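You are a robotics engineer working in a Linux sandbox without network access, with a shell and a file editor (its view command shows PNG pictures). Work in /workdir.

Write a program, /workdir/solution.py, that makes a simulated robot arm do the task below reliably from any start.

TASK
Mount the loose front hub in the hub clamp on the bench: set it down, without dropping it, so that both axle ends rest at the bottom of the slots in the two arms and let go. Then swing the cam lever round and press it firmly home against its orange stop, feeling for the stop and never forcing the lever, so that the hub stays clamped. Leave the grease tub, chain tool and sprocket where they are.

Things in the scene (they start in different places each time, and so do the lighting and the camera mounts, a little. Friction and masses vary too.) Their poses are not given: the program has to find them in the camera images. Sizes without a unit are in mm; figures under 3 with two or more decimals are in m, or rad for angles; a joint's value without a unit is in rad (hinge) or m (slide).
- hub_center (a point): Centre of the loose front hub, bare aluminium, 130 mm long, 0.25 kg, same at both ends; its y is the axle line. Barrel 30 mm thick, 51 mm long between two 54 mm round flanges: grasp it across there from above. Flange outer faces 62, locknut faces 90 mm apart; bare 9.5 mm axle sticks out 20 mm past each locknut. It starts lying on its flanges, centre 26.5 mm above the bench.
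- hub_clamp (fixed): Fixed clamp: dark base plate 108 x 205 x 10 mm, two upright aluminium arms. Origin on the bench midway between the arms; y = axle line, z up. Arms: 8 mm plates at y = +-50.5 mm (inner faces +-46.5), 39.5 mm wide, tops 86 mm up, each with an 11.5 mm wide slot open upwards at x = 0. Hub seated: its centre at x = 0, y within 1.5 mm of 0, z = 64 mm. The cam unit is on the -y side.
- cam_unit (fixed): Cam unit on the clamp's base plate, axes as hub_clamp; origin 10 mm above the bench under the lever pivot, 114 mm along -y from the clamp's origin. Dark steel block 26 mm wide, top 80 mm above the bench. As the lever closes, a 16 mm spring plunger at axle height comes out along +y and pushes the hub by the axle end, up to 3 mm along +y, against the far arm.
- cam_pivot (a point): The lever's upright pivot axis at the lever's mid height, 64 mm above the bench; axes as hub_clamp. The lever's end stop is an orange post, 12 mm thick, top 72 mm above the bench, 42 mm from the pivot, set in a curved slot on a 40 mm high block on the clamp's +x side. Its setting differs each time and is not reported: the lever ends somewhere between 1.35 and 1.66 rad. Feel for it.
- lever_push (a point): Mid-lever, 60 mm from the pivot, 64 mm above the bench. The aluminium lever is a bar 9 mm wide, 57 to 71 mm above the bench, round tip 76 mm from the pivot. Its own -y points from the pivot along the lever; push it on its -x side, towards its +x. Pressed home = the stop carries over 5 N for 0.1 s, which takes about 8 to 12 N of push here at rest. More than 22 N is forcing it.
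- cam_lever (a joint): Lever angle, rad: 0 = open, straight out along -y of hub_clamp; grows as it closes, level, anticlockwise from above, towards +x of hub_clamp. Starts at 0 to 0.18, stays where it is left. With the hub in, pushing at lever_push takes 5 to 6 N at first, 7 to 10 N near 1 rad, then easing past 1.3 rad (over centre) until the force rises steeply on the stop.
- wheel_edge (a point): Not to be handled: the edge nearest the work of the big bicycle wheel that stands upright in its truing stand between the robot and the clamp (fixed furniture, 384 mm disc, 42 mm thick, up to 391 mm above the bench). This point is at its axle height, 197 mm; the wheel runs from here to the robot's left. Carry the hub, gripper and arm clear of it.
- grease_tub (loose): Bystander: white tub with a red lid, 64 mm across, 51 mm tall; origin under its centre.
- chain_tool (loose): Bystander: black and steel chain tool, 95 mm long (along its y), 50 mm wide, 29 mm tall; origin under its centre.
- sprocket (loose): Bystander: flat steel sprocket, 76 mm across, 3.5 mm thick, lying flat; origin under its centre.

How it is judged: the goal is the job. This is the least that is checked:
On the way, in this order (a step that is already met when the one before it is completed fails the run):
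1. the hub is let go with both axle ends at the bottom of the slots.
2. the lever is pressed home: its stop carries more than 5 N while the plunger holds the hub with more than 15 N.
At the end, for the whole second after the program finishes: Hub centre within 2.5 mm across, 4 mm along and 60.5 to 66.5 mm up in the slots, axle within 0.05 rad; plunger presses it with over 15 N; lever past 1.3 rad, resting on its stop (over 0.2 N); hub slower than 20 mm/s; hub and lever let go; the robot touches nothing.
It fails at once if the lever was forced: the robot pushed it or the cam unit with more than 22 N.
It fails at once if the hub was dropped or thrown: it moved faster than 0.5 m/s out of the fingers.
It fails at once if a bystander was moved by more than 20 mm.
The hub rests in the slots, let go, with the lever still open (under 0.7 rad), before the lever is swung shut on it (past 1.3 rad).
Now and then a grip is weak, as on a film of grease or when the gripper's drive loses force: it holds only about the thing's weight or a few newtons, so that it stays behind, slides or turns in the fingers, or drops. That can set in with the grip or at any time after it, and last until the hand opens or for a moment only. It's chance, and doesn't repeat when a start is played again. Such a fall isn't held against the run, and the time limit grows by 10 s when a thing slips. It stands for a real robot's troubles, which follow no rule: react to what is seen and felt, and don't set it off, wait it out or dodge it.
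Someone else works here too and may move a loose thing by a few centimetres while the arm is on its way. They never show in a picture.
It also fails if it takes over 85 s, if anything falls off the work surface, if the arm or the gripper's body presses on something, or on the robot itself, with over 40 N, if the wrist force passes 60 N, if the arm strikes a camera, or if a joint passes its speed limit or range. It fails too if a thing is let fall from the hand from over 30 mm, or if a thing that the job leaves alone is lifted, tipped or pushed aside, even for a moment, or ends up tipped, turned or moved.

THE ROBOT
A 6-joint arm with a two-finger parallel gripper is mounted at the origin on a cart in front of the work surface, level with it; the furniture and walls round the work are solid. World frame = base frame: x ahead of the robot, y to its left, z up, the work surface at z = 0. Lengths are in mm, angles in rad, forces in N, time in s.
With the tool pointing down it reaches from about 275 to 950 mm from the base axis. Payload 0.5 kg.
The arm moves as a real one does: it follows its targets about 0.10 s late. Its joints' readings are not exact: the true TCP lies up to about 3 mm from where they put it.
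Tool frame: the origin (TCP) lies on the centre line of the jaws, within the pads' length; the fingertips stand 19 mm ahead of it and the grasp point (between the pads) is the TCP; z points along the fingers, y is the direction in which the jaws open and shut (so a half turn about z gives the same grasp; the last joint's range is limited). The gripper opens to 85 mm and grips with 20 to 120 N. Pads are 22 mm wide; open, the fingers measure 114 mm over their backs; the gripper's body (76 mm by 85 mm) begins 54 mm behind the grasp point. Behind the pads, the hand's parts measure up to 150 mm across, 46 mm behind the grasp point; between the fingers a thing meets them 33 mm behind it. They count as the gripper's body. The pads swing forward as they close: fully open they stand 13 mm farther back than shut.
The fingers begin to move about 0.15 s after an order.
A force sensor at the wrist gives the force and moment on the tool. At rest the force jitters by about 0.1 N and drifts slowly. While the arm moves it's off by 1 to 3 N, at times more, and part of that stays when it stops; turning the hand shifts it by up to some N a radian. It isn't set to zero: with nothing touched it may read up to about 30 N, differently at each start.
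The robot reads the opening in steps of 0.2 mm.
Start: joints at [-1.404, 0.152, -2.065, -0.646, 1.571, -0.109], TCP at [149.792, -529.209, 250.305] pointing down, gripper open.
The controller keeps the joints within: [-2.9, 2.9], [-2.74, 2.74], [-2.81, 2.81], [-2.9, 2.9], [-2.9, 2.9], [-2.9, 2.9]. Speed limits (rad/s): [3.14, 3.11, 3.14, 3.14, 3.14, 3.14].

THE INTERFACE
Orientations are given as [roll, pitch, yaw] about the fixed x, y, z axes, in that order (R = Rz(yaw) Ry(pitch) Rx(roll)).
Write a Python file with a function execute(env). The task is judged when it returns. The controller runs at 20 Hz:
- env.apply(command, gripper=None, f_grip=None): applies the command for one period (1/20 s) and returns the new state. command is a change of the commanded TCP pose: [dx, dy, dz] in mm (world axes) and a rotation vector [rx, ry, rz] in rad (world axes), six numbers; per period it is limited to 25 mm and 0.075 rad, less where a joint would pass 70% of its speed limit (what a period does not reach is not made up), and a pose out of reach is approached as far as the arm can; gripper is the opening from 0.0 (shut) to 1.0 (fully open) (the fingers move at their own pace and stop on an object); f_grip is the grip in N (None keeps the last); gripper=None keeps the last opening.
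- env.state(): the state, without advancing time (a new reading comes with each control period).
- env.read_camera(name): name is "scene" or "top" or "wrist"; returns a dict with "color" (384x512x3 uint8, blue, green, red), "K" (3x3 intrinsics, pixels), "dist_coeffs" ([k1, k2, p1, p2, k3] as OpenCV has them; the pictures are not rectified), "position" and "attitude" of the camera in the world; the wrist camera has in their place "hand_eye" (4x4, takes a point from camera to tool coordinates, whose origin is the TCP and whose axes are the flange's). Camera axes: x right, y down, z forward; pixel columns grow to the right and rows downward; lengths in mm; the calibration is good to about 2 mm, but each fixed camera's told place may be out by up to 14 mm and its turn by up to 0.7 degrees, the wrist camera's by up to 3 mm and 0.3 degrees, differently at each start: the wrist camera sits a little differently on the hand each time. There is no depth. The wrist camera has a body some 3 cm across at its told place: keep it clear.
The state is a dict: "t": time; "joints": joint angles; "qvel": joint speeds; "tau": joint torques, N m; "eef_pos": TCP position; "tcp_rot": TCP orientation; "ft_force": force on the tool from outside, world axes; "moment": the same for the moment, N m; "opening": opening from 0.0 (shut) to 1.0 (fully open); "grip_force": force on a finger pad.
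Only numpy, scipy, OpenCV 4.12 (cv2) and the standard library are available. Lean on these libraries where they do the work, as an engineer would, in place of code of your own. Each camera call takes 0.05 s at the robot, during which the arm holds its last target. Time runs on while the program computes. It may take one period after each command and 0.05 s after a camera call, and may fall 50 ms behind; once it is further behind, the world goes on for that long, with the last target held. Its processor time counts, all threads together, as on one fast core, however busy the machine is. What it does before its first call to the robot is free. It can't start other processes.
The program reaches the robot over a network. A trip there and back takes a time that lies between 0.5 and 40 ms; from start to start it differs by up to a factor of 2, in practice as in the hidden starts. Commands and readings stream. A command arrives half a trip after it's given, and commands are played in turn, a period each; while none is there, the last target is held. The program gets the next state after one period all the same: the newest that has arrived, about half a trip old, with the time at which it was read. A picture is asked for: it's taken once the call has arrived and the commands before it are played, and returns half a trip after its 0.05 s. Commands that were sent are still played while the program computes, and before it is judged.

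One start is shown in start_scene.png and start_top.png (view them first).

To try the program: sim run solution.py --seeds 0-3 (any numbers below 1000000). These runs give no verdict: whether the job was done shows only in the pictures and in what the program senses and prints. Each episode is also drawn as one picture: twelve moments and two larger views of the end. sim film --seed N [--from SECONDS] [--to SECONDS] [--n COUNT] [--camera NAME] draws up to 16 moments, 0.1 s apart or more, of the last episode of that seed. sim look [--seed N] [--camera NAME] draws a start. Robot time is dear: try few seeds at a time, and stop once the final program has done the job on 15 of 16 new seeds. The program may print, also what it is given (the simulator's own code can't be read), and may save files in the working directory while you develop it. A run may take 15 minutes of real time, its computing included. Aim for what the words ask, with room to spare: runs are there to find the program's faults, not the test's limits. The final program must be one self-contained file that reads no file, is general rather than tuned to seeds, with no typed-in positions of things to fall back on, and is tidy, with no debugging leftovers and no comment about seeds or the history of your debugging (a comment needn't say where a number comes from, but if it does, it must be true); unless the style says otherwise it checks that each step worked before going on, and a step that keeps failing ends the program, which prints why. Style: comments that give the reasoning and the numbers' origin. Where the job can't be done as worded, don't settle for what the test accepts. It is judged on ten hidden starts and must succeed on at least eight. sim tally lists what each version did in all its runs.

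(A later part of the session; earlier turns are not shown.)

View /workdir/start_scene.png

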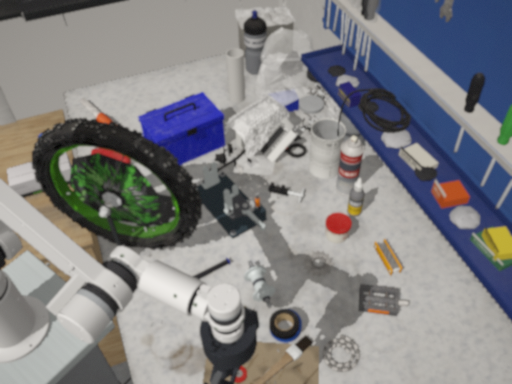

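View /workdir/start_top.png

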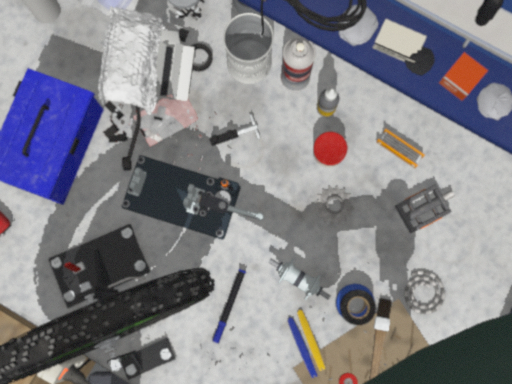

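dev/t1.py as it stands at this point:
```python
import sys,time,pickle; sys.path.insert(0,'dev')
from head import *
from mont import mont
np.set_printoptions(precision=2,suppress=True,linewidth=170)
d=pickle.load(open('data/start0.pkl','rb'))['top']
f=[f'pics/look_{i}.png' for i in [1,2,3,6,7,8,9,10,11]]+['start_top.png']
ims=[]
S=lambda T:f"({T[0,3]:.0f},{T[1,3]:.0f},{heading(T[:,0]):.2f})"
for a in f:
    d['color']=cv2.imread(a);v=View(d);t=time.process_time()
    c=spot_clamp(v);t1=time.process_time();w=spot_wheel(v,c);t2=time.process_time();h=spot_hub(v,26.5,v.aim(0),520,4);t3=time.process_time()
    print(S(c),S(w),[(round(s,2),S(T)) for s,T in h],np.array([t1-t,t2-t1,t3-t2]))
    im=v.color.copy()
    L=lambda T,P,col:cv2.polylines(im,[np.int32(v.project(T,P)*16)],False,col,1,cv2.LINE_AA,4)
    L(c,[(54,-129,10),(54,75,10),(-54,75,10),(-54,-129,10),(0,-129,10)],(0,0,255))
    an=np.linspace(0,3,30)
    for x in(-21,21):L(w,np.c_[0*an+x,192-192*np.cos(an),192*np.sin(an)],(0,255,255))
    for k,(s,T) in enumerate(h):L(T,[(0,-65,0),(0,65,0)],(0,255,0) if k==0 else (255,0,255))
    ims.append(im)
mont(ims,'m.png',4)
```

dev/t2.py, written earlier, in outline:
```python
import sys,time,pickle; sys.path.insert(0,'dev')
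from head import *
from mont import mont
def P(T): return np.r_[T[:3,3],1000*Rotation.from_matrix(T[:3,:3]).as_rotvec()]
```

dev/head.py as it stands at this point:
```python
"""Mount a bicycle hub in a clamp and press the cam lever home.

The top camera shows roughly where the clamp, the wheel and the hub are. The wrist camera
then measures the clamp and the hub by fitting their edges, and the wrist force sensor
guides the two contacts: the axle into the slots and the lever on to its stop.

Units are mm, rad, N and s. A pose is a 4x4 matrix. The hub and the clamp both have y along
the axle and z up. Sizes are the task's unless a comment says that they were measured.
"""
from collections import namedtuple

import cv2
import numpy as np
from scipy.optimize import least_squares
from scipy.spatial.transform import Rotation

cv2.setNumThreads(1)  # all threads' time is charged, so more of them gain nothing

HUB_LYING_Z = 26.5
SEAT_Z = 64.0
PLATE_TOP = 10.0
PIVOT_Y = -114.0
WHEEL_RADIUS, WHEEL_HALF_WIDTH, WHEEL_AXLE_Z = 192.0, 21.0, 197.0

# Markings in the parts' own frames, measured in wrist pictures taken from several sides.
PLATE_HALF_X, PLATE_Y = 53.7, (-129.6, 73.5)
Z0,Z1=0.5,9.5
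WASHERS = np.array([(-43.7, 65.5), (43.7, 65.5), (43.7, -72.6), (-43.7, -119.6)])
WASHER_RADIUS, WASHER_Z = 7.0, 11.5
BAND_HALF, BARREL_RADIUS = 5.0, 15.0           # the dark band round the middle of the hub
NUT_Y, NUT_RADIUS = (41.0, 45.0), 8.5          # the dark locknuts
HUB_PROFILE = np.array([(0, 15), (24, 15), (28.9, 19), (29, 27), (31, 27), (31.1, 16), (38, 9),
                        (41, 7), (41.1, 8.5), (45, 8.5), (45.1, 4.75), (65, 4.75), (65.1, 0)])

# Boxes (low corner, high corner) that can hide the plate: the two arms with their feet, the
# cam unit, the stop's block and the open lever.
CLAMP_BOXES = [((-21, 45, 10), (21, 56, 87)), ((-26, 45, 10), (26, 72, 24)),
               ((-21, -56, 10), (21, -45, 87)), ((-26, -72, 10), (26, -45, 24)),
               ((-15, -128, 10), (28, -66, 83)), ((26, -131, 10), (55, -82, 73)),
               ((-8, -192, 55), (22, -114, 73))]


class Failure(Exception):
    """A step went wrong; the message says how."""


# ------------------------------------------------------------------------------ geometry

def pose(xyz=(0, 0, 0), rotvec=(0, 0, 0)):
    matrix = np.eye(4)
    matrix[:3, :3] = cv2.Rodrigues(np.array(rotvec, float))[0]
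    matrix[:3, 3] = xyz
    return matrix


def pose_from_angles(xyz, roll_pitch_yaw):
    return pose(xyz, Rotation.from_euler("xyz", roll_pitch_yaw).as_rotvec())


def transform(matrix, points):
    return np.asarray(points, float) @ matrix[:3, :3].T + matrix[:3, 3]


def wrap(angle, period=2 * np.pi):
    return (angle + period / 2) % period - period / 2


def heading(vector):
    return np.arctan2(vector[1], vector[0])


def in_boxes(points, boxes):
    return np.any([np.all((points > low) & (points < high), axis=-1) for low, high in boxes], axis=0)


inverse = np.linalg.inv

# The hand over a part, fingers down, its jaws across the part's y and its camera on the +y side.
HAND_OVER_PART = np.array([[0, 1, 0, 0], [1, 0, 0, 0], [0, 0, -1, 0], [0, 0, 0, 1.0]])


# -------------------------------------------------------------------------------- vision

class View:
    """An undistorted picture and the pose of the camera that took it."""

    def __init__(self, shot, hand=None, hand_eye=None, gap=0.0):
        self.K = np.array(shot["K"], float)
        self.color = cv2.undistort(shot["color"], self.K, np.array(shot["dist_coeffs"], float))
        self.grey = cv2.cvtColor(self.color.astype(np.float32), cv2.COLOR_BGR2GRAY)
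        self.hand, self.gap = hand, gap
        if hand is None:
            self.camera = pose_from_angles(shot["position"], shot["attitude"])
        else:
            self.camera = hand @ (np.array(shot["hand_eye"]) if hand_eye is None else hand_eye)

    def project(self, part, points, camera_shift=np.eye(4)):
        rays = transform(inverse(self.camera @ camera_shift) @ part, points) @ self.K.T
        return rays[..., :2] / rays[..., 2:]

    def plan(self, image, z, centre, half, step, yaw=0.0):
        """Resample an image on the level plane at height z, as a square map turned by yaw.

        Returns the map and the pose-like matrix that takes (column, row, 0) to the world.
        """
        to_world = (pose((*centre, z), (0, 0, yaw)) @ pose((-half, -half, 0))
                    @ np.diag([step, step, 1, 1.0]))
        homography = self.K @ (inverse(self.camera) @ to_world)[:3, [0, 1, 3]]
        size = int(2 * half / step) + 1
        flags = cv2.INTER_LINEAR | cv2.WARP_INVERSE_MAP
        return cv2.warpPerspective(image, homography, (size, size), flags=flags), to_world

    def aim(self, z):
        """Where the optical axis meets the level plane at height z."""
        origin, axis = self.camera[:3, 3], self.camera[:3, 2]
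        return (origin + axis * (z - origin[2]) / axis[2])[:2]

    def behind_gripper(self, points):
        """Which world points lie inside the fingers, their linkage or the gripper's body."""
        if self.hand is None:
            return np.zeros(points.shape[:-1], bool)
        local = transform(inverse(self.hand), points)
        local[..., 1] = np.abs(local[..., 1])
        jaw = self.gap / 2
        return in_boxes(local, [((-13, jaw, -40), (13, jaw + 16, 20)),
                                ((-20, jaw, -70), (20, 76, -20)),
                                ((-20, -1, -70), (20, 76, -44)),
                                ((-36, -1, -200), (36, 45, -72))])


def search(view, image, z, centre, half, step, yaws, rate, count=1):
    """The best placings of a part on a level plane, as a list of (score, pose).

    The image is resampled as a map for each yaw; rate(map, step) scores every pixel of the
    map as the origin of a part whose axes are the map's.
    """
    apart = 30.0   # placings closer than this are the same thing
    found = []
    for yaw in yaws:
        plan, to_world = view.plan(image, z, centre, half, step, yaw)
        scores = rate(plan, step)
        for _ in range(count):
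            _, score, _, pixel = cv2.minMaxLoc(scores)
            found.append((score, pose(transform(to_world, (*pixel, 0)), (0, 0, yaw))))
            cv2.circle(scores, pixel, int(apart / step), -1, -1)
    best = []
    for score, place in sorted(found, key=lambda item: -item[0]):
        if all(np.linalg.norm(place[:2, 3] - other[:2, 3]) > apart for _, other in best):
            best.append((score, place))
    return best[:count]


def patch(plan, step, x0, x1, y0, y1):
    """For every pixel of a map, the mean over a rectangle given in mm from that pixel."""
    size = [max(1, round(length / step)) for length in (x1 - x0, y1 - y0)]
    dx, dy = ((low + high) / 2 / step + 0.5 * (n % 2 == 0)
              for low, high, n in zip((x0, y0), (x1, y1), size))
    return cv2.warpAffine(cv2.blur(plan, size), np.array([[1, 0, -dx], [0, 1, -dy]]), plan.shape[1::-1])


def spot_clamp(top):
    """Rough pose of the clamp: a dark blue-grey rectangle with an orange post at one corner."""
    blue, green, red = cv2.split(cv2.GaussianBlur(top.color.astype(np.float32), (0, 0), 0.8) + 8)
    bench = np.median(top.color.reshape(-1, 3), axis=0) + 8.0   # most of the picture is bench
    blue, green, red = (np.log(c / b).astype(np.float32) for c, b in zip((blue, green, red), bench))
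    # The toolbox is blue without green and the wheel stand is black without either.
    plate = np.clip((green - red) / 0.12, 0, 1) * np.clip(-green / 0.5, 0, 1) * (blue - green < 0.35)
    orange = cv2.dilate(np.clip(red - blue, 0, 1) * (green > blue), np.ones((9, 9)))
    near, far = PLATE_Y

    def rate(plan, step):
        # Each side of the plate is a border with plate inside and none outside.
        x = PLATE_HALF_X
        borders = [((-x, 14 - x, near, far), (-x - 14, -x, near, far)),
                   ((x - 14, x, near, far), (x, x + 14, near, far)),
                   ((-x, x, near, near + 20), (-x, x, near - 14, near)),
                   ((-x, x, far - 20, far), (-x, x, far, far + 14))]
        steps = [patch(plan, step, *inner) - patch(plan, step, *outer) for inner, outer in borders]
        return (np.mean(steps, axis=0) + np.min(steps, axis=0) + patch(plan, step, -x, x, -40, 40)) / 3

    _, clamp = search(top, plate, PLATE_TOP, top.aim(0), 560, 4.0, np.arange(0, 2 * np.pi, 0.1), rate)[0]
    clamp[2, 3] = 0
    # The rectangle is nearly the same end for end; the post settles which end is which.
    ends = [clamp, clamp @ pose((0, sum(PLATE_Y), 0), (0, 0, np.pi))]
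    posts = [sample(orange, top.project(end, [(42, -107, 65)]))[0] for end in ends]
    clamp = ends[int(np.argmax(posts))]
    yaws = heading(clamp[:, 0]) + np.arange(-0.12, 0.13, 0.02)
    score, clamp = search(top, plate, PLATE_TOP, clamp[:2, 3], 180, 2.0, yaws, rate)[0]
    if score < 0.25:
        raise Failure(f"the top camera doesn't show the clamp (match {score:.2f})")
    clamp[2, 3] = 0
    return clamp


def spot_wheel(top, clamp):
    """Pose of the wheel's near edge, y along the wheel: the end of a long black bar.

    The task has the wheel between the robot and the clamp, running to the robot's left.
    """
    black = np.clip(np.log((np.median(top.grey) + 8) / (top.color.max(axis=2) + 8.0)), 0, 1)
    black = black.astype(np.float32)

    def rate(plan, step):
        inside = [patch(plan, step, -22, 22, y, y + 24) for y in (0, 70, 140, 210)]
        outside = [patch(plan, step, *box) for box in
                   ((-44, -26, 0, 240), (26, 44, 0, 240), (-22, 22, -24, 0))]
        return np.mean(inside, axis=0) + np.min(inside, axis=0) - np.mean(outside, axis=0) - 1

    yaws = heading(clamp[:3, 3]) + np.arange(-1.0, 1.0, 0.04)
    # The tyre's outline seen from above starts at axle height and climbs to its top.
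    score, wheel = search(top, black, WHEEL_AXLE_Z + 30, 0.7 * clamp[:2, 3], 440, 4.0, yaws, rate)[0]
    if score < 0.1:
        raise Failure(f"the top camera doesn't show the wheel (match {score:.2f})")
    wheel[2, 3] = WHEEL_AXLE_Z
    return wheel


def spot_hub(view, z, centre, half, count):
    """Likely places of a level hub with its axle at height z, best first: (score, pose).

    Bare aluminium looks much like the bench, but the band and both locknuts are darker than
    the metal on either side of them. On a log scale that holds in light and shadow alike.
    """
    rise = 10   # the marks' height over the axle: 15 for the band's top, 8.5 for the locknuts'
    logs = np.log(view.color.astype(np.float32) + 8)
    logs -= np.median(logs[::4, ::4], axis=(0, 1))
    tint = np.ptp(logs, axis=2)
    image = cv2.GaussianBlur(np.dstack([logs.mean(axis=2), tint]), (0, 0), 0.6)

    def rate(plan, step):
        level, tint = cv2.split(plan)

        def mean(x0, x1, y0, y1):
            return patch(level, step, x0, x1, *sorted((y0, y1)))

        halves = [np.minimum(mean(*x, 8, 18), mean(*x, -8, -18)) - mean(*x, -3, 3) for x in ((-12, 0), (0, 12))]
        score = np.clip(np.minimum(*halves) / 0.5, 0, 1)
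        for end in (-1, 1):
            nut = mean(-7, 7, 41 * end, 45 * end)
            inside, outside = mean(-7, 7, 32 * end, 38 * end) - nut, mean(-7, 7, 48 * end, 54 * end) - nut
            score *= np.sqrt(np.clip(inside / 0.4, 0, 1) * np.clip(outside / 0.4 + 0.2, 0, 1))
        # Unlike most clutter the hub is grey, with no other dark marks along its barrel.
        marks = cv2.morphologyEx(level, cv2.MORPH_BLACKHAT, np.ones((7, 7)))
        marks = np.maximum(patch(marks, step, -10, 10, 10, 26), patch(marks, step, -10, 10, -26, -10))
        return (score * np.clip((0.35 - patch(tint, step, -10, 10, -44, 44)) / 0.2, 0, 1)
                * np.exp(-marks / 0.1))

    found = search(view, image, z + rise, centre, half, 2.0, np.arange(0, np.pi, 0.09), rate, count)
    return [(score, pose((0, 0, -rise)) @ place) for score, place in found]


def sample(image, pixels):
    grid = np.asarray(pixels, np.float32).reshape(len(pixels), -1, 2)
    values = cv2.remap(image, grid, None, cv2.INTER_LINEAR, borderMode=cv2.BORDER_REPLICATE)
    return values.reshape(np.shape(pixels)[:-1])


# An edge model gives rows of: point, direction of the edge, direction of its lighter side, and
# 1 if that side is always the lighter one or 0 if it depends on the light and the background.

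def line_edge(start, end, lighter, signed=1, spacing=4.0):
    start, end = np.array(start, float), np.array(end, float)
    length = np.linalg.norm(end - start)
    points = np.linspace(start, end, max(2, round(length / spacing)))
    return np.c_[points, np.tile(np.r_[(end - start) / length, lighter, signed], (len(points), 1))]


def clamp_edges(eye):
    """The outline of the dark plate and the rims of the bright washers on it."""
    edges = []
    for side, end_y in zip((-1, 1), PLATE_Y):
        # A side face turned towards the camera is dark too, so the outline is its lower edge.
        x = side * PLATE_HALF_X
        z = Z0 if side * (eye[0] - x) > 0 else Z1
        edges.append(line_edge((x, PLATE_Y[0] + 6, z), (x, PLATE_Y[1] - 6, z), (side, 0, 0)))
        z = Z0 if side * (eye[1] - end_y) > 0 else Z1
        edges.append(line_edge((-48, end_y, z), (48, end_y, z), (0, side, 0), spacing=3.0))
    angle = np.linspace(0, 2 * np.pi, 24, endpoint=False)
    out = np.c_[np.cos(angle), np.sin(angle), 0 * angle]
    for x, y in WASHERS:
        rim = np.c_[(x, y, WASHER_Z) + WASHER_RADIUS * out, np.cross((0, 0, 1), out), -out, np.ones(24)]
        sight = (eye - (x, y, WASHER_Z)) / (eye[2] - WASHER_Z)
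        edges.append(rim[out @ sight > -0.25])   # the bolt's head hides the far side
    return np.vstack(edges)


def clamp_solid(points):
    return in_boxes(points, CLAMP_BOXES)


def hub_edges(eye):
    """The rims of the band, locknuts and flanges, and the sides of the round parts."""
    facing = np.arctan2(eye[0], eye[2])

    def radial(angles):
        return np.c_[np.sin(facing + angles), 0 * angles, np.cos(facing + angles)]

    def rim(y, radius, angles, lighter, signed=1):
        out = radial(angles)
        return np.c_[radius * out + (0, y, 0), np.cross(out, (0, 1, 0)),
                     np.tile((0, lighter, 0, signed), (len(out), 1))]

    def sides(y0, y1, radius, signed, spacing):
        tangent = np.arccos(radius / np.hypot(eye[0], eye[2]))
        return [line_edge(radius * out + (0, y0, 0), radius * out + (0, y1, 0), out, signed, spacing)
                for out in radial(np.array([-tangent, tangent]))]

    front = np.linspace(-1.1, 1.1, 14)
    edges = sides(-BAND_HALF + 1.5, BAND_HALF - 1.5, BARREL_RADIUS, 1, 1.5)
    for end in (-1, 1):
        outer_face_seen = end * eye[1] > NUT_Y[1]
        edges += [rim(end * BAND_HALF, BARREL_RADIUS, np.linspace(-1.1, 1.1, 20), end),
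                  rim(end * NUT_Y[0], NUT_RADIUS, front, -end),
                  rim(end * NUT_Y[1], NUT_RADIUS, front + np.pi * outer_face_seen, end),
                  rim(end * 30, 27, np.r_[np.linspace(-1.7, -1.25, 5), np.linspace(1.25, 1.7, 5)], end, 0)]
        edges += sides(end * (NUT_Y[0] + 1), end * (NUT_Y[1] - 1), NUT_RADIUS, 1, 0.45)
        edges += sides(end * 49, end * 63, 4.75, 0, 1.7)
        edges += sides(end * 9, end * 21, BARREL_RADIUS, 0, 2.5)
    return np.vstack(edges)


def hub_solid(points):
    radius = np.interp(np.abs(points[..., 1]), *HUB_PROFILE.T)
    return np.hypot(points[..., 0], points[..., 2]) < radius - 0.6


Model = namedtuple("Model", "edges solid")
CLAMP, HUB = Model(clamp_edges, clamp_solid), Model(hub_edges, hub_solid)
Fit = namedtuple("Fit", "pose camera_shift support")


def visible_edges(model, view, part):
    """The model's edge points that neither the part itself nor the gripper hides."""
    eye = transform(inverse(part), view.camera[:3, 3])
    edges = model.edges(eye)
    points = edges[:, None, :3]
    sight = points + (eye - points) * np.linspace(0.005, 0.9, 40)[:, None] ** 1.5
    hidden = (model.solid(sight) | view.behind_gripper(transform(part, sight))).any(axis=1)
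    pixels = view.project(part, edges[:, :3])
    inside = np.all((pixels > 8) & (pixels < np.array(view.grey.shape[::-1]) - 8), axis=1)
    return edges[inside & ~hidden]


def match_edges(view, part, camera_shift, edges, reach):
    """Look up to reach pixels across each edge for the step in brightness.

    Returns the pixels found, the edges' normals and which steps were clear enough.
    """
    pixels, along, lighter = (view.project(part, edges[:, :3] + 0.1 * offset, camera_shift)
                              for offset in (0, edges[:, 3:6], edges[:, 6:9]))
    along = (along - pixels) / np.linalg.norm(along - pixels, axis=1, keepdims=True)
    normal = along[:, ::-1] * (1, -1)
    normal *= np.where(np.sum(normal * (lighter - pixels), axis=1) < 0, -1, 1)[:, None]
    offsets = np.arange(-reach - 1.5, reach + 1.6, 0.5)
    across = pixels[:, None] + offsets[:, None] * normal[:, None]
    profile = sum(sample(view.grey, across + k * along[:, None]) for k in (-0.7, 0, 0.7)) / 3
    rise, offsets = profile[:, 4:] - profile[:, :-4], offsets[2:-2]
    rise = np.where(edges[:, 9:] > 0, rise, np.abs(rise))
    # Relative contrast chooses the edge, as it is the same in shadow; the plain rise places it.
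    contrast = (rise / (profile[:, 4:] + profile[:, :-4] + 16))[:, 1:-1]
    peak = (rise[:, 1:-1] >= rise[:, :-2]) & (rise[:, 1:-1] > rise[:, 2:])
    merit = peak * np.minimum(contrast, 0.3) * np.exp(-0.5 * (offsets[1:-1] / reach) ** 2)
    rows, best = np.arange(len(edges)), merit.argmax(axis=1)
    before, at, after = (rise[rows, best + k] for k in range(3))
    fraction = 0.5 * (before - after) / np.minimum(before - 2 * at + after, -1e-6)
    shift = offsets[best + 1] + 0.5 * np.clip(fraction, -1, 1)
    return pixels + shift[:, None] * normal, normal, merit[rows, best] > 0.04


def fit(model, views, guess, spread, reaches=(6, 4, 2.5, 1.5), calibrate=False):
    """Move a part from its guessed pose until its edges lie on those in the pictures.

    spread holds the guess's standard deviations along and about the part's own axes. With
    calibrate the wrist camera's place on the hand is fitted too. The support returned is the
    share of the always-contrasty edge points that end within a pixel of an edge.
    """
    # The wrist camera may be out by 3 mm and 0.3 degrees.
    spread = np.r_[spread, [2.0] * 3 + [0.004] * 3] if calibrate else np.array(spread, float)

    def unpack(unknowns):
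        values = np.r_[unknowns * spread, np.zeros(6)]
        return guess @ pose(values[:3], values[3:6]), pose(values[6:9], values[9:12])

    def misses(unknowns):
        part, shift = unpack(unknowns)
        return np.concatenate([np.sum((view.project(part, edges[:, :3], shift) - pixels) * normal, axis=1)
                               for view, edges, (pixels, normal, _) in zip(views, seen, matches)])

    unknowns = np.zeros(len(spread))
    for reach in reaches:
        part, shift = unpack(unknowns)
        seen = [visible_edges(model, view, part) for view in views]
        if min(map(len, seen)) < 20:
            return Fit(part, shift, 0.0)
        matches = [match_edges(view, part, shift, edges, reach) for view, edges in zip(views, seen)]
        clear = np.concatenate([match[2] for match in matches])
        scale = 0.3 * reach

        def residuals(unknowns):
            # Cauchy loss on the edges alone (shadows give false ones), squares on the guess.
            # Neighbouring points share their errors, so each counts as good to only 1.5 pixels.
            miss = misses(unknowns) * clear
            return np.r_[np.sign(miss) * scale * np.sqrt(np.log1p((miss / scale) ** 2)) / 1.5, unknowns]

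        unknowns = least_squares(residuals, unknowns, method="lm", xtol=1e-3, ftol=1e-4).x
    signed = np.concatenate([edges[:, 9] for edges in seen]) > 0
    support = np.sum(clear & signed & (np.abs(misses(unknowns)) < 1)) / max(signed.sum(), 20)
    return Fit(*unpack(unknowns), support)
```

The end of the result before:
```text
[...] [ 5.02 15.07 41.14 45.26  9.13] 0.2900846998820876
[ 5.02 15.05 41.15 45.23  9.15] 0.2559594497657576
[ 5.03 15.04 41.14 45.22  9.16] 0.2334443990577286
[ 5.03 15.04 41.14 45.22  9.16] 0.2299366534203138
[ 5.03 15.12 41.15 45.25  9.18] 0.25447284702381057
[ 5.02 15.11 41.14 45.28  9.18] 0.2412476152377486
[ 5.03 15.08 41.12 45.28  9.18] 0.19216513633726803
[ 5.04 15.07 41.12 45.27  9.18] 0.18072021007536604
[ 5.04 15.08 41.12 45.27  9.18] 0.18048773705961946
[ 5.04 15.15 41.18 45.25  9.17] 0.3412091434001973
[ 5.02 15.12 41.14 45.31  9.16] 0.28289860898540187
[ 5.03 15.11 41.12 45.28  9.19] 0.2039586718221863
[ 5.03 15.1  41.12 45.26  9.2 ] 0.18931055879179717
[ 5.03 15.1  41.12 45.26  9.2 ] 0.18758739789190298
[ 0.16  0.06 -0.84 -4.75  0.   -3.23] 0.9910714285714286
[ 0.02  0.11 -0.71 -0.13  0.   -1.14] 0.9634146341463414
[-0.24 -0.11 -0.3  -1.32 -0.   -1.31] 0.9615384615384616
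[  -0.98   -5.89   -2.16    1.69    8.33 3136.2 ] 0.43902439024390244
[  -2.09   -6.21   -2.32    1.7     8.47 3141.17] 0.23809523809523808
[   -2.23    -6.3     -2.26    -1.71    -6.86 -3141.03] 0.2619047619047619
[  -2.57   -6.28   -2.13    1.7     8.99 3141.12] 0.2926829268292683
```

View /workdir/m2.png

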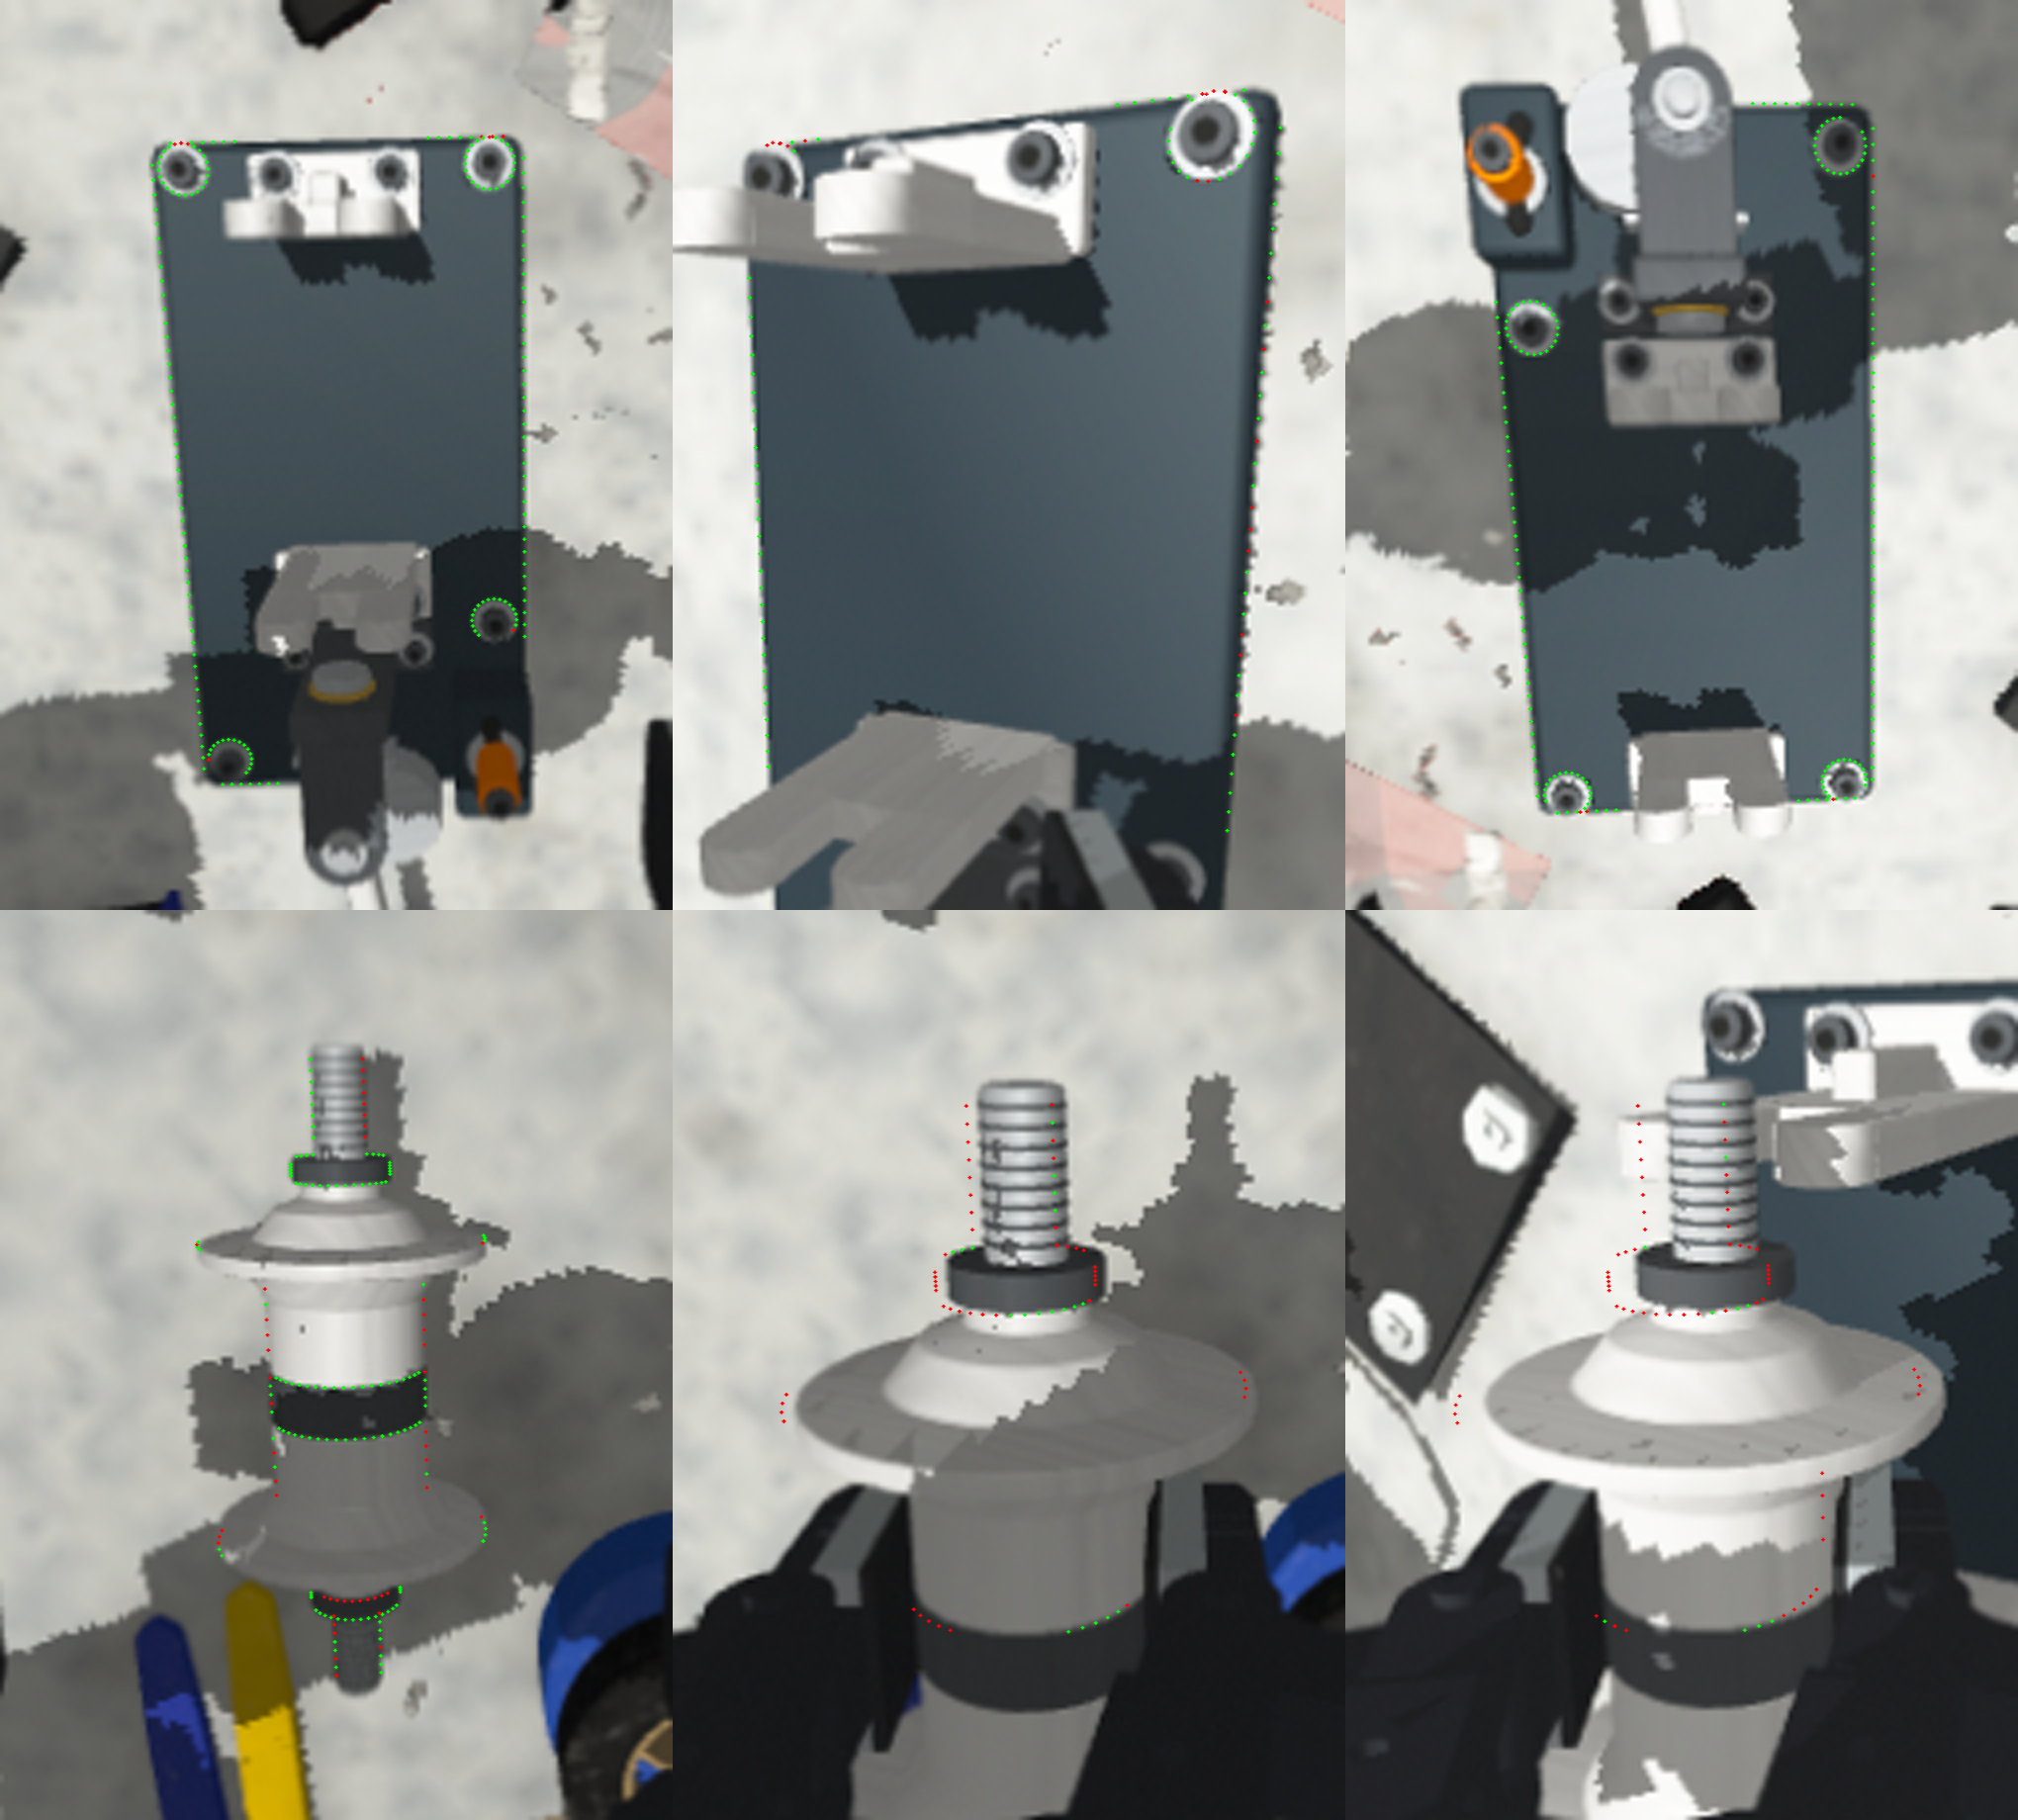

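```bash
cd /workdir; python3 - <<'E'
s=open('dev/head.py').read()
a=s.index('PLATE_HALF_X, PLATE_Y =');b=s.index('HUB_PROFILE')
s=s[:a]+'''PLATE_HALF_X, PLATE_Y = 53.9, (-131.3, 72.9)
PLATE_RIM_Z = (3.6, 6.9)                       # its edges are rounded: the side's flat part
WASHERS = np.array([(-43.9, 65.35), (43.9, 65.35), (43.9, -72.9), (-43.9, -119.8)])
WASHER_RADIUS, WASHER_Z = 7.1, 11.25
BAND_HALF, BARREL_RADIUS = 5.0, 15.0           # the dark band round the middle of the hub
NUT_Y, NUT_RADIUS = (41.1, 45.2), 9.15         # the dark locknuts
'''+s[b:]
s=s.replace("(41.1, 8.5), (45, 8.5)","(41.1, 9), (45, 9)").replace("8.5 for the locknuts'","9 for the locknuts'")
s=s.replace("z = Z0 if side * (eye[0] - x) > 0 else Z1","z = PLATE_RIM_Z[int(side * (eye[0] - x) < 0)]").replace("z = Z0 if side * (eye[1] - end_y) > 0 else Z1","z = PLATE_RIM_Z[int(side * (eye[1] - end_y) < 0)]")
s=s.replace("line_edge((-48, end_y, z), (48, end_y, z), (0, side, 0), spacing=3.0)","line_edge((-37, end_y, z), (37, end_y, z), (0, side, 0), spacing=2.5)")
s=s.replace("((-26, 45, 10), (26, 72, 24))","((-24, 45, 10), (24, 70, 19))").replace("((-26, -72, 10), (26, -45, 24))","((-24, -70, 10), (24, -45, 19))")
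s=s.replace('''                                ((-20, jaw, -70), (20, 76, -20)),
                                ((-20, -1, -70), (20, 76, -44)),
                                ((-36, -1, -200), (36, 45, -72))])''','''                                ((-18, jaw - 3, -70), (18, 76, -24)),
                                ((-20, -1, -90), (20, 76, -62)),
                                ((-36, -1, -200), (36, 45, -84))])''')
a=s.index('def spot_clamp');b=s.index('def sample')
s=s[:a]+'''def spot_clamp(top):
    """Rough pose of the clamp: a dark blue-grey rectangle with an orange post at one corner."""
    blue, green, red = cv2.split(top.against_bench())
    # Red below green, blue a little above it: not black, not pure blue and not green.
    plate = ramp(green - red, 0, 0.12) * ramp(-green, 0, 0.5) * (np.abs(blue - green - 0.14) < 0.2)
    orange = cv2.dilate(ramp(red - blue, 0.2, 0.6) * ramp(green - blue, 0, 0.15), np.ones((9, 9)))
    x, (near, far) = PLATE_HALF_X, PLATE_Y
    borders = [((-x, 14 - x, near, far), (-x - 14, -x, near, far)),
               ((x - 14, x, near, far), (x, x + 14, near, far)),
               ((-x, x, near, near + 20), (-x, x, near - 14, near)),
               ((-x, x, far - 20, far), (-x, x, far, far + 14))]

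    def rate(plan, step):
        plate, orange = cv2.split(plan)
        steps = [patch(plate, step, *inner) - patch(plate, step, *outer) for inner, outer in borders]
        outline = (np.mean(steps, axis=0) + np.min(steps, axis=0) + patch(plate, step, -x, x, -40, 40)) / 3
        # The rectangle is nearly the same end for end; the post settles which end is which.
        return outline * (0.5 + 0.5 * ramp(patch(orange, step, 30, 60, -125, -90), 0, 0.2))

    image = np.dstack([plate, orange])
    _, clamp = search(top, image, PLATE_TOP, top.aim(0), 560, 4.0, np.arange(0, 2 * np.pi, 0.1), rate)[0]
    yaws = heading(clamp[:, 0]) + np.arange(-0.1, 0.11, 0.02)
    score, clamp = search(top, image, PLATE_TOP, clamp[:2, 3], 180, 2.0, yaws, rate)[0]
    if score < 0.2:
        raise Failure(f"the top camera doesn't show the clamp (match {score:.2f})")
    return pose((0, 0, -PLATE_TOP)) @ clamp


def spot_wheel(top, clamp):
    """Pose of the wheel's near edge, y along the wheel: the end of a long black bar.

    The task has the wheel between the robot and the clamp, running to the robot's left.
    """
    logs = top.against_bench()
    black = ramp(-logs.max(axis=2), 0.2, 1.0) * ramp(np.ptp(logs, axis=2), 0.35, 0.2)

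    def rate(plan, step):
        inside = [patch(plan, step, -22, 22, y, y + 24) for y in (0, 70, 140, 210)]
        outside = [patch(plan, step, *box) for box in
                   ((-44, -26, 0, 240), (26, 44, 0, 240), (-22, 22, -24, 0))]
        return (np.mean(inside, axis=0) + np.min(inside, axis=0)) / 2 - np.mean(outside, axis=0)

    yaws = heading(clamp[:3, 3]) + np.arange(-1.0, 1.0, 0.04)
    rise = 30   # the tyre's outline seen from above climbs from axle height
    score, wheel = search(top, black, WHEEL_AXLE_Z + rise, 0.7 * clamp[:2, 3], 400, 4.0, yaws, rate)[0]
    if score < 0.25:
        raise Failure(f"the top camera doesn't show the wheel (match {score:.2f})")
    return pose((0, 0, -rise)) @ wheel


def spot_hub(view, z, centre, half, count):
    """Likely places of a level hub with its axle at height z, best first: (score, pose).

    Bare aluminium looks much like the bench, but the band and both locknuts are darker than
    the metal on either side of them. On a log scale that holds in light and shadow alike.
    """
    rise = 10   # the marks' height over the axle: 15 for the band's top, 9 for the locknuts'
    step = 2.0
    y, x = np.abs(np.mgrid[-54:55:step, -18:19:step])
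    pattern = (y < BAND_HALF) * (x < BARREL_RADIUS) + (np.abs(y - 43) < 2) * (x < NUT_RADIUS)
    pattern = cv2.GaussianBlur(pattern.astype(np.float32), (0, 0), 0.8)

    def rate(plan, step):
        level, tint = cv2.split(plan)
        marks = np.minimum(cv2.morphologyEx(level, cv2.MORPH_BLACKHAT, np.ones((7, 7))), 0.8)
        padded = np.pad(marks, [(n // 2, n // 2) for n in pattern.shape])
        score = np.maximum(cv2.matchTemplate(padded, pattern, cv2.TM_CCOEFF_NORMED), 0) ** 2
        # A pen alone correlates well with the pattern, so each mark must show by itself.
        score *= ramp(patch(marks, step, -12, 12, -3, 3), 0, 0.4)
        for end in (-1, 1):
            nut, cone = (patch(level, step, -7, 7, end * y - 2, end * y + 2) for y in (43, 35))
            score *= np.sqrt(ramp(cone - nut, 0, 0.35))
        return score * ramp(patch(tint, step, -10, 10, -44, 44), 0.35, 0.15)

    logs = view.against_bench()
    image = np.dstack([logs.mean(axis=2), np.ptp(logs, axis=2)])
    found = search(view, image, z + rise, centre, half, step, np.arange(0, np.pi, 0.09), rate, count)
    return [(score, pose((0, 0, -rise)) @ place) for score, place in found]


def ramp(values, zero, one):
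    return np.clip((values - zero) / (one - zero), 0, 1)


'''+s[b:]
s=s.replace('''    def aim(self, z):''','''    def against_bench(self):
        """Log colours relative to the bench's, which cancels the light's strength and hue."""
        logs = np.log(cv2.GaussianBlur(self.color.astype(np.float32), (0, 0), 0.7) + 8)
        pixels = logs[::4, ::4].reshape(-1, 3)
        level = pixels.mean(axis=1)
        return logs - np.median(pixels[level >= np.median(level)], axis=0)   # the brighter half

    def aim(self, z):''')
s+='''

def best_start(model, view, guess, shifts):
    """The one of guess @ shift whose edges show best, for a guess too rough to fit from."""
    edges = visible_edges(model, view, guess)
    edges = edges[edges[:, 9] > 0]
    if len(edges) == 0:
        return guess
    logs = cv2.GaussianBlur(np.log(view.grey + 8), (0, 0), 1.2)

    def contrast(part):
        pixels, normal, _ = edge_frames(view, part, np.eye(4), edges)
        return np.clip(sample(logs, pixels + 2 * normal) - sample(logs, pixels - 2 * normal), -0.5, 0.5).mean()

    return max((guess @ shift for shift in shifts), key=contrast)
'''
a=s.index('def match_edges');b=s.index('    offsets = np.arange(-reach')
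s=s[:a]+'''def edge_frames(view, part, camera_shift, edges):
    """Where edge points fall in a picture: pixels, normals to the lighter side, tangents."""
    pixels, along, lighter = view.project(
        part, edges[:, :3] + 0.1 * np.array([0 * edges[:, :3], edges[:, 3:6], edges[:, 6:9]]), camera_shift)
    along = (along - pixels) / np.linalg.norm(along - pixels, axis=1, keepdims=True)
    normal = along[:, ::-1] * (1, -1)
    normal *= np.where(np.sum(normal * (lighter - pixels), axis=1) < 0, -1, 1)[:, None]
    return pixels, normal, along


def match_edges(view, part, camera_shift, edges, reach):
    """Look up to reach pixels across each edge for the step in brightness.

    Returns the pixels found, the edges' normals and which steps were clear enough.
    """
    pixels, normal, along = edge_frames(view, part, camera_shift, edges)
'''+s[b:]
open('dev/head.py','w').write(s)
E
python3 dev/t1.py
cat > dev/t4.py <<'E'
from t2 import *
import itertools
HE=sh[0]['wrist']['hand_eye']@D
grid=lambda xs,ys,zs,ps=(0,),ws=(0,):[pose((x,y,z),(p,0,w)) for x,y,z,p,w in itertools.product(xs,ys,zs,ps,ws)]
ims=[]
for i in (14,15,16,17,18):
    v=V(i,HE);G=v.hand@HAND_OVER_PART;t=time.process_time()
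    g=best_start(HUB,v,G,grid((-1.5,0,1.5),np.arange(-12,13,1.5),(-8,-4,0,4)))
    f=fit(HUB,[v],g,[1,4,3,.05,1e-4,.01],(4,2.5,1.5));print(i,P(inverse(G)@g),P(inverse(G)@f.pose),f.support,time.process_time()-t)
    if i in(14,16,18):ims.append(draw(HUB,v,f.pose))
for i in (0,10,11,12):
    v=V(i,HE);t=time.process_time()
    h=spot_hub(v,26.5,v.aim(26),220,3);print([round(s,2) for s,T in h],P(h[0][1]),time.process_time()-t)
    for s,T in h:
        f=fit(HUB,[v],T,[5,5,2,.01,1e-4,.1],(4,2.5,1.5));print('  ',i,P(f.pose),f.support,time.process_time()-t)
for i in (3,6,9):
  for off in ((20,-15,.08),(-25,25,-.1)):
    v=V(i);t=time.process_time();r=np.arange(-35,36,5.)
    g=best_start(CLAMP,v,C@pose((*off[:2],0),(0,0,off[2])),grid(r,r,(0,),ws=(-.1,-.05,0,.05,.1)))
    f=fit(CLAMP,[v],g,[10,10,3,.003,.003,.05]);print(i,P(inverse(C)@g),P(inverse(C)@f.pose),f.support,time.process_time()-t)
mont(ims,'m2.png')
E
python3 dev/t4.py
```

View /workdir/m2.png

```text
(578,-137,-0.50) (412,-215,0.41) [(0.68, '(420,-379,1.89)'), (0.29, '(678,-29,1.71)'), (0.23, '(651,-51,2.70)'), (0.21, '(350,-493,2.43)')] [0.4  0.13 0.76]
(598,-78,-0.20) (430,-194,0.43) [(0.48, '(884,-144,1.44)'), (0.36, '(445,-332,2.70)'), (0.28, '(700,-0,1.71)'), (0.22, '(294,-30,1.62)')] [0.4  0.14 0.71]
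(574,-127,-0.44) (424,-209,0.38) [(0.29, '(787,-97,3.06)'), (0.28, '(835,-101,2.97)'), (0.23, '(433,-362,2.61)'), (0.23, '(378,-482,2.43)')] [0.41 0.13 0.75]
(570,-138,-0.30) (424,-217,0.40) [(0.48, '(425,-351,2.52)'), (0.21, '(793,-106,3.06)'), (0.2, '(698,-10,0.00)'), (0.19, '(369,-454,1.08)')] [0.44 0.13 0.69]
(571,-102,-0.44) (395,-197,0.42) [(0.58, '(411,-338,2.70)'), (0.26, '(623,-21,2.61)'), (0.24, '(863,-112,0.90)'), (0.24, '(664,11,3.06)')] [0.43 0.13 0.8 ]
(583,-102,-0.38) (417,-205,0.47) [(0.48, '(422,-354,2.97)'), (0.28, '(360,-441,1.17)'), (0.26, '(888,-488,2.25)'), (0.24, '(674,-16,1.71)')] [0.43 0.13 0.75]
(596,-118,-0.40) (429,-193,0.36) [(0.47, '(413,-317,2.88)'), (0.4, '(427,-233,2.97)'), (0.28, '(668,-34,2.61)'), (0.23, '(710,-4,2.97)')] [0.43 0.14 0.74]
(598,-65,-0.40) (427,-186,0.41) [(0.53, '(426,-331,2.34)'), (0.42, '(883,-129,1.35)'), (0.24, '(698,16,1.71)'), (0.23, '(375,-421,1.17)')] [0.4  0.13 0.8 ]
(561,-82,-0.22) (413,-201,0.42) [(0.72, '(405,-350,2.07)'), (0.25, '(670,-6,1.71)'), (0.24, '(358,-437,1.26)'), (0.24, '(875,-117,0.90)')] [0.44 0.14 0.81]
(563,-111,-0.30) (398,-201,0.36) [(0.44, '(401,-354,2.52)'), (0.27, '(370,-478,0.27)'), (0.27, '(661,-26,1.71)'), (0.24, '(337,-478,2.52)')] [0.41 0.13 0.74]
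14 [ 0. -6. -4.  0. -0. -0.] [ 0.35 -5.76 -2.62 -5.62 -0.   -2.85] 0.9830508474576272 0.03482872699999995
15 [ 0. -6. -4. -0. -0. -0.] [ 0.24 -5.78 -2.66 -6.06 -0.   -5.48] 0.9661016949152542 0.03341940599999993
16 [ 0. -6. -4. -0. -0.  0.] [ 0.33 -5.71 -2.61 -4.69 -0.   -4.93] 0.9661016949152542 0.03330741599999998
17 [-0. -6. -4.  0.  0.  0.] [ 0.27 -5.74 -2.65 -2.54 -0.   -5.84] 0.9830508474576272 0.03243654499999993
18 [ 0. -6. -4.  0. -0.  0.] [ 0.31 -5.77 -2.65 -4.62 -0.   -5.38] 0.9152542372881356 0.0339118570000001
[0.62, 0.26, 0.19] [ 414.65 -379.77   26.5     0.      0.   1890.  ] 0.15597152000000003
   0 [ 413.41 -377.21   25.76   -0.59   -0.81 1882.08] 1.0 0.17324570400000017
   0 [ 309.16 -230.17   27.     -0.54   -0.92 2168.81] 0.2736842105263158 0.1914436380000002
   0 [ 351.93 -497.16   26.75    0.16    0.48 2483.31] 0.3416666666666667 0.21237402400000005
[0.48, 0.16, 0.11] [ 414.47 -380.49   26.5     0.      0.   1980.  ] 0.16171160399999995
   10 [ 413.27 -377.47   25.96   -1.44   -2.19 1880.74] 0.9833333333333333 0.18509263199999992
   10 [ 353.26 -252.02   26.66   -0.     -0.04 3054.4 ] 0.2 0.20684952899999987
   10 [ 294.97 -172.11   26.79   -0.68   -0.66 1554.82] 0.22826086956521738 0.22529589299999997
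[0.44, 0.13, 0.12] [ 414.1  -380.93   26.5     0.      0.   1890.  ] 0.16109841400000002
   11 [ 413.51 -378.18   25.92   -1.62   -2.24 1880.38] 0.9821428571428571 0.18012332899999994
   11 [ 370.51 -441.8    26.49   -0.34    0.      3.24] 0.21951219512195122 0.20062916399999997
   11 [ 399.26 -543.96   27.02   -1.18   -0.05  128.39] 0.34782608695652173 0.21956868899999993
[0.3, 0.17, 0.09] [ 413.97 -380.46   26.5     0.      0.   1890.  ] 0.15800551100000004
   12 [ 413.58 -378.29   26.23    1.4     1.93 1880.72] 0.9680851063829787 0.17459732400000005
   12 [ 406.04 -534.28   26.54   -0.01   -0.     97.94] 0.15 0.19480381000000002
   12 [ 473.33 -259.14   26.18   -0.6    -0.48 1380.68] 0.18309859154929578 0.2157186160000002
3 [ -1.13  -1.65   0.     0.     0.   -20.  ] [ 0.16 -1.04  0.69  0.15  0.06  6.9 ] 0.9621212121212122 0.12391688599999995
3 [ 1.86 -7.85  0.    0.    0.   -0.  ] [ 0.23 -9.23  0.63  0.14  0.08  5.33] 0.5547445255474452 0.12385470500000029
6 [ -1.13  -1.65   0.     0.     0.   -20.  ] [-0.77  0.04  2.23  0.08  0.67  4.59] 0.9739130434782609 0.11939079199999991
6 [-2.12  2.6   0.    0.    0.   -0.  ] [-0.77  0.05  2.24  0.05  0.69  4.68] 0.9739130434782609 0.11885845099999992
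9 [-1.13 -1.65  0.    0.    0.   30.  ] [-0.94 -0.27  1.78  0.11  0.24  5.44] 0.9752066115702479 0.12057815200000022
9 [-2.62 -2.37  0.    0.    0.   -0.  ] [-0.94 -0.27  1.78  0.14  0.24  5.31] 0.9752066115702479 0.12082593299999989
```

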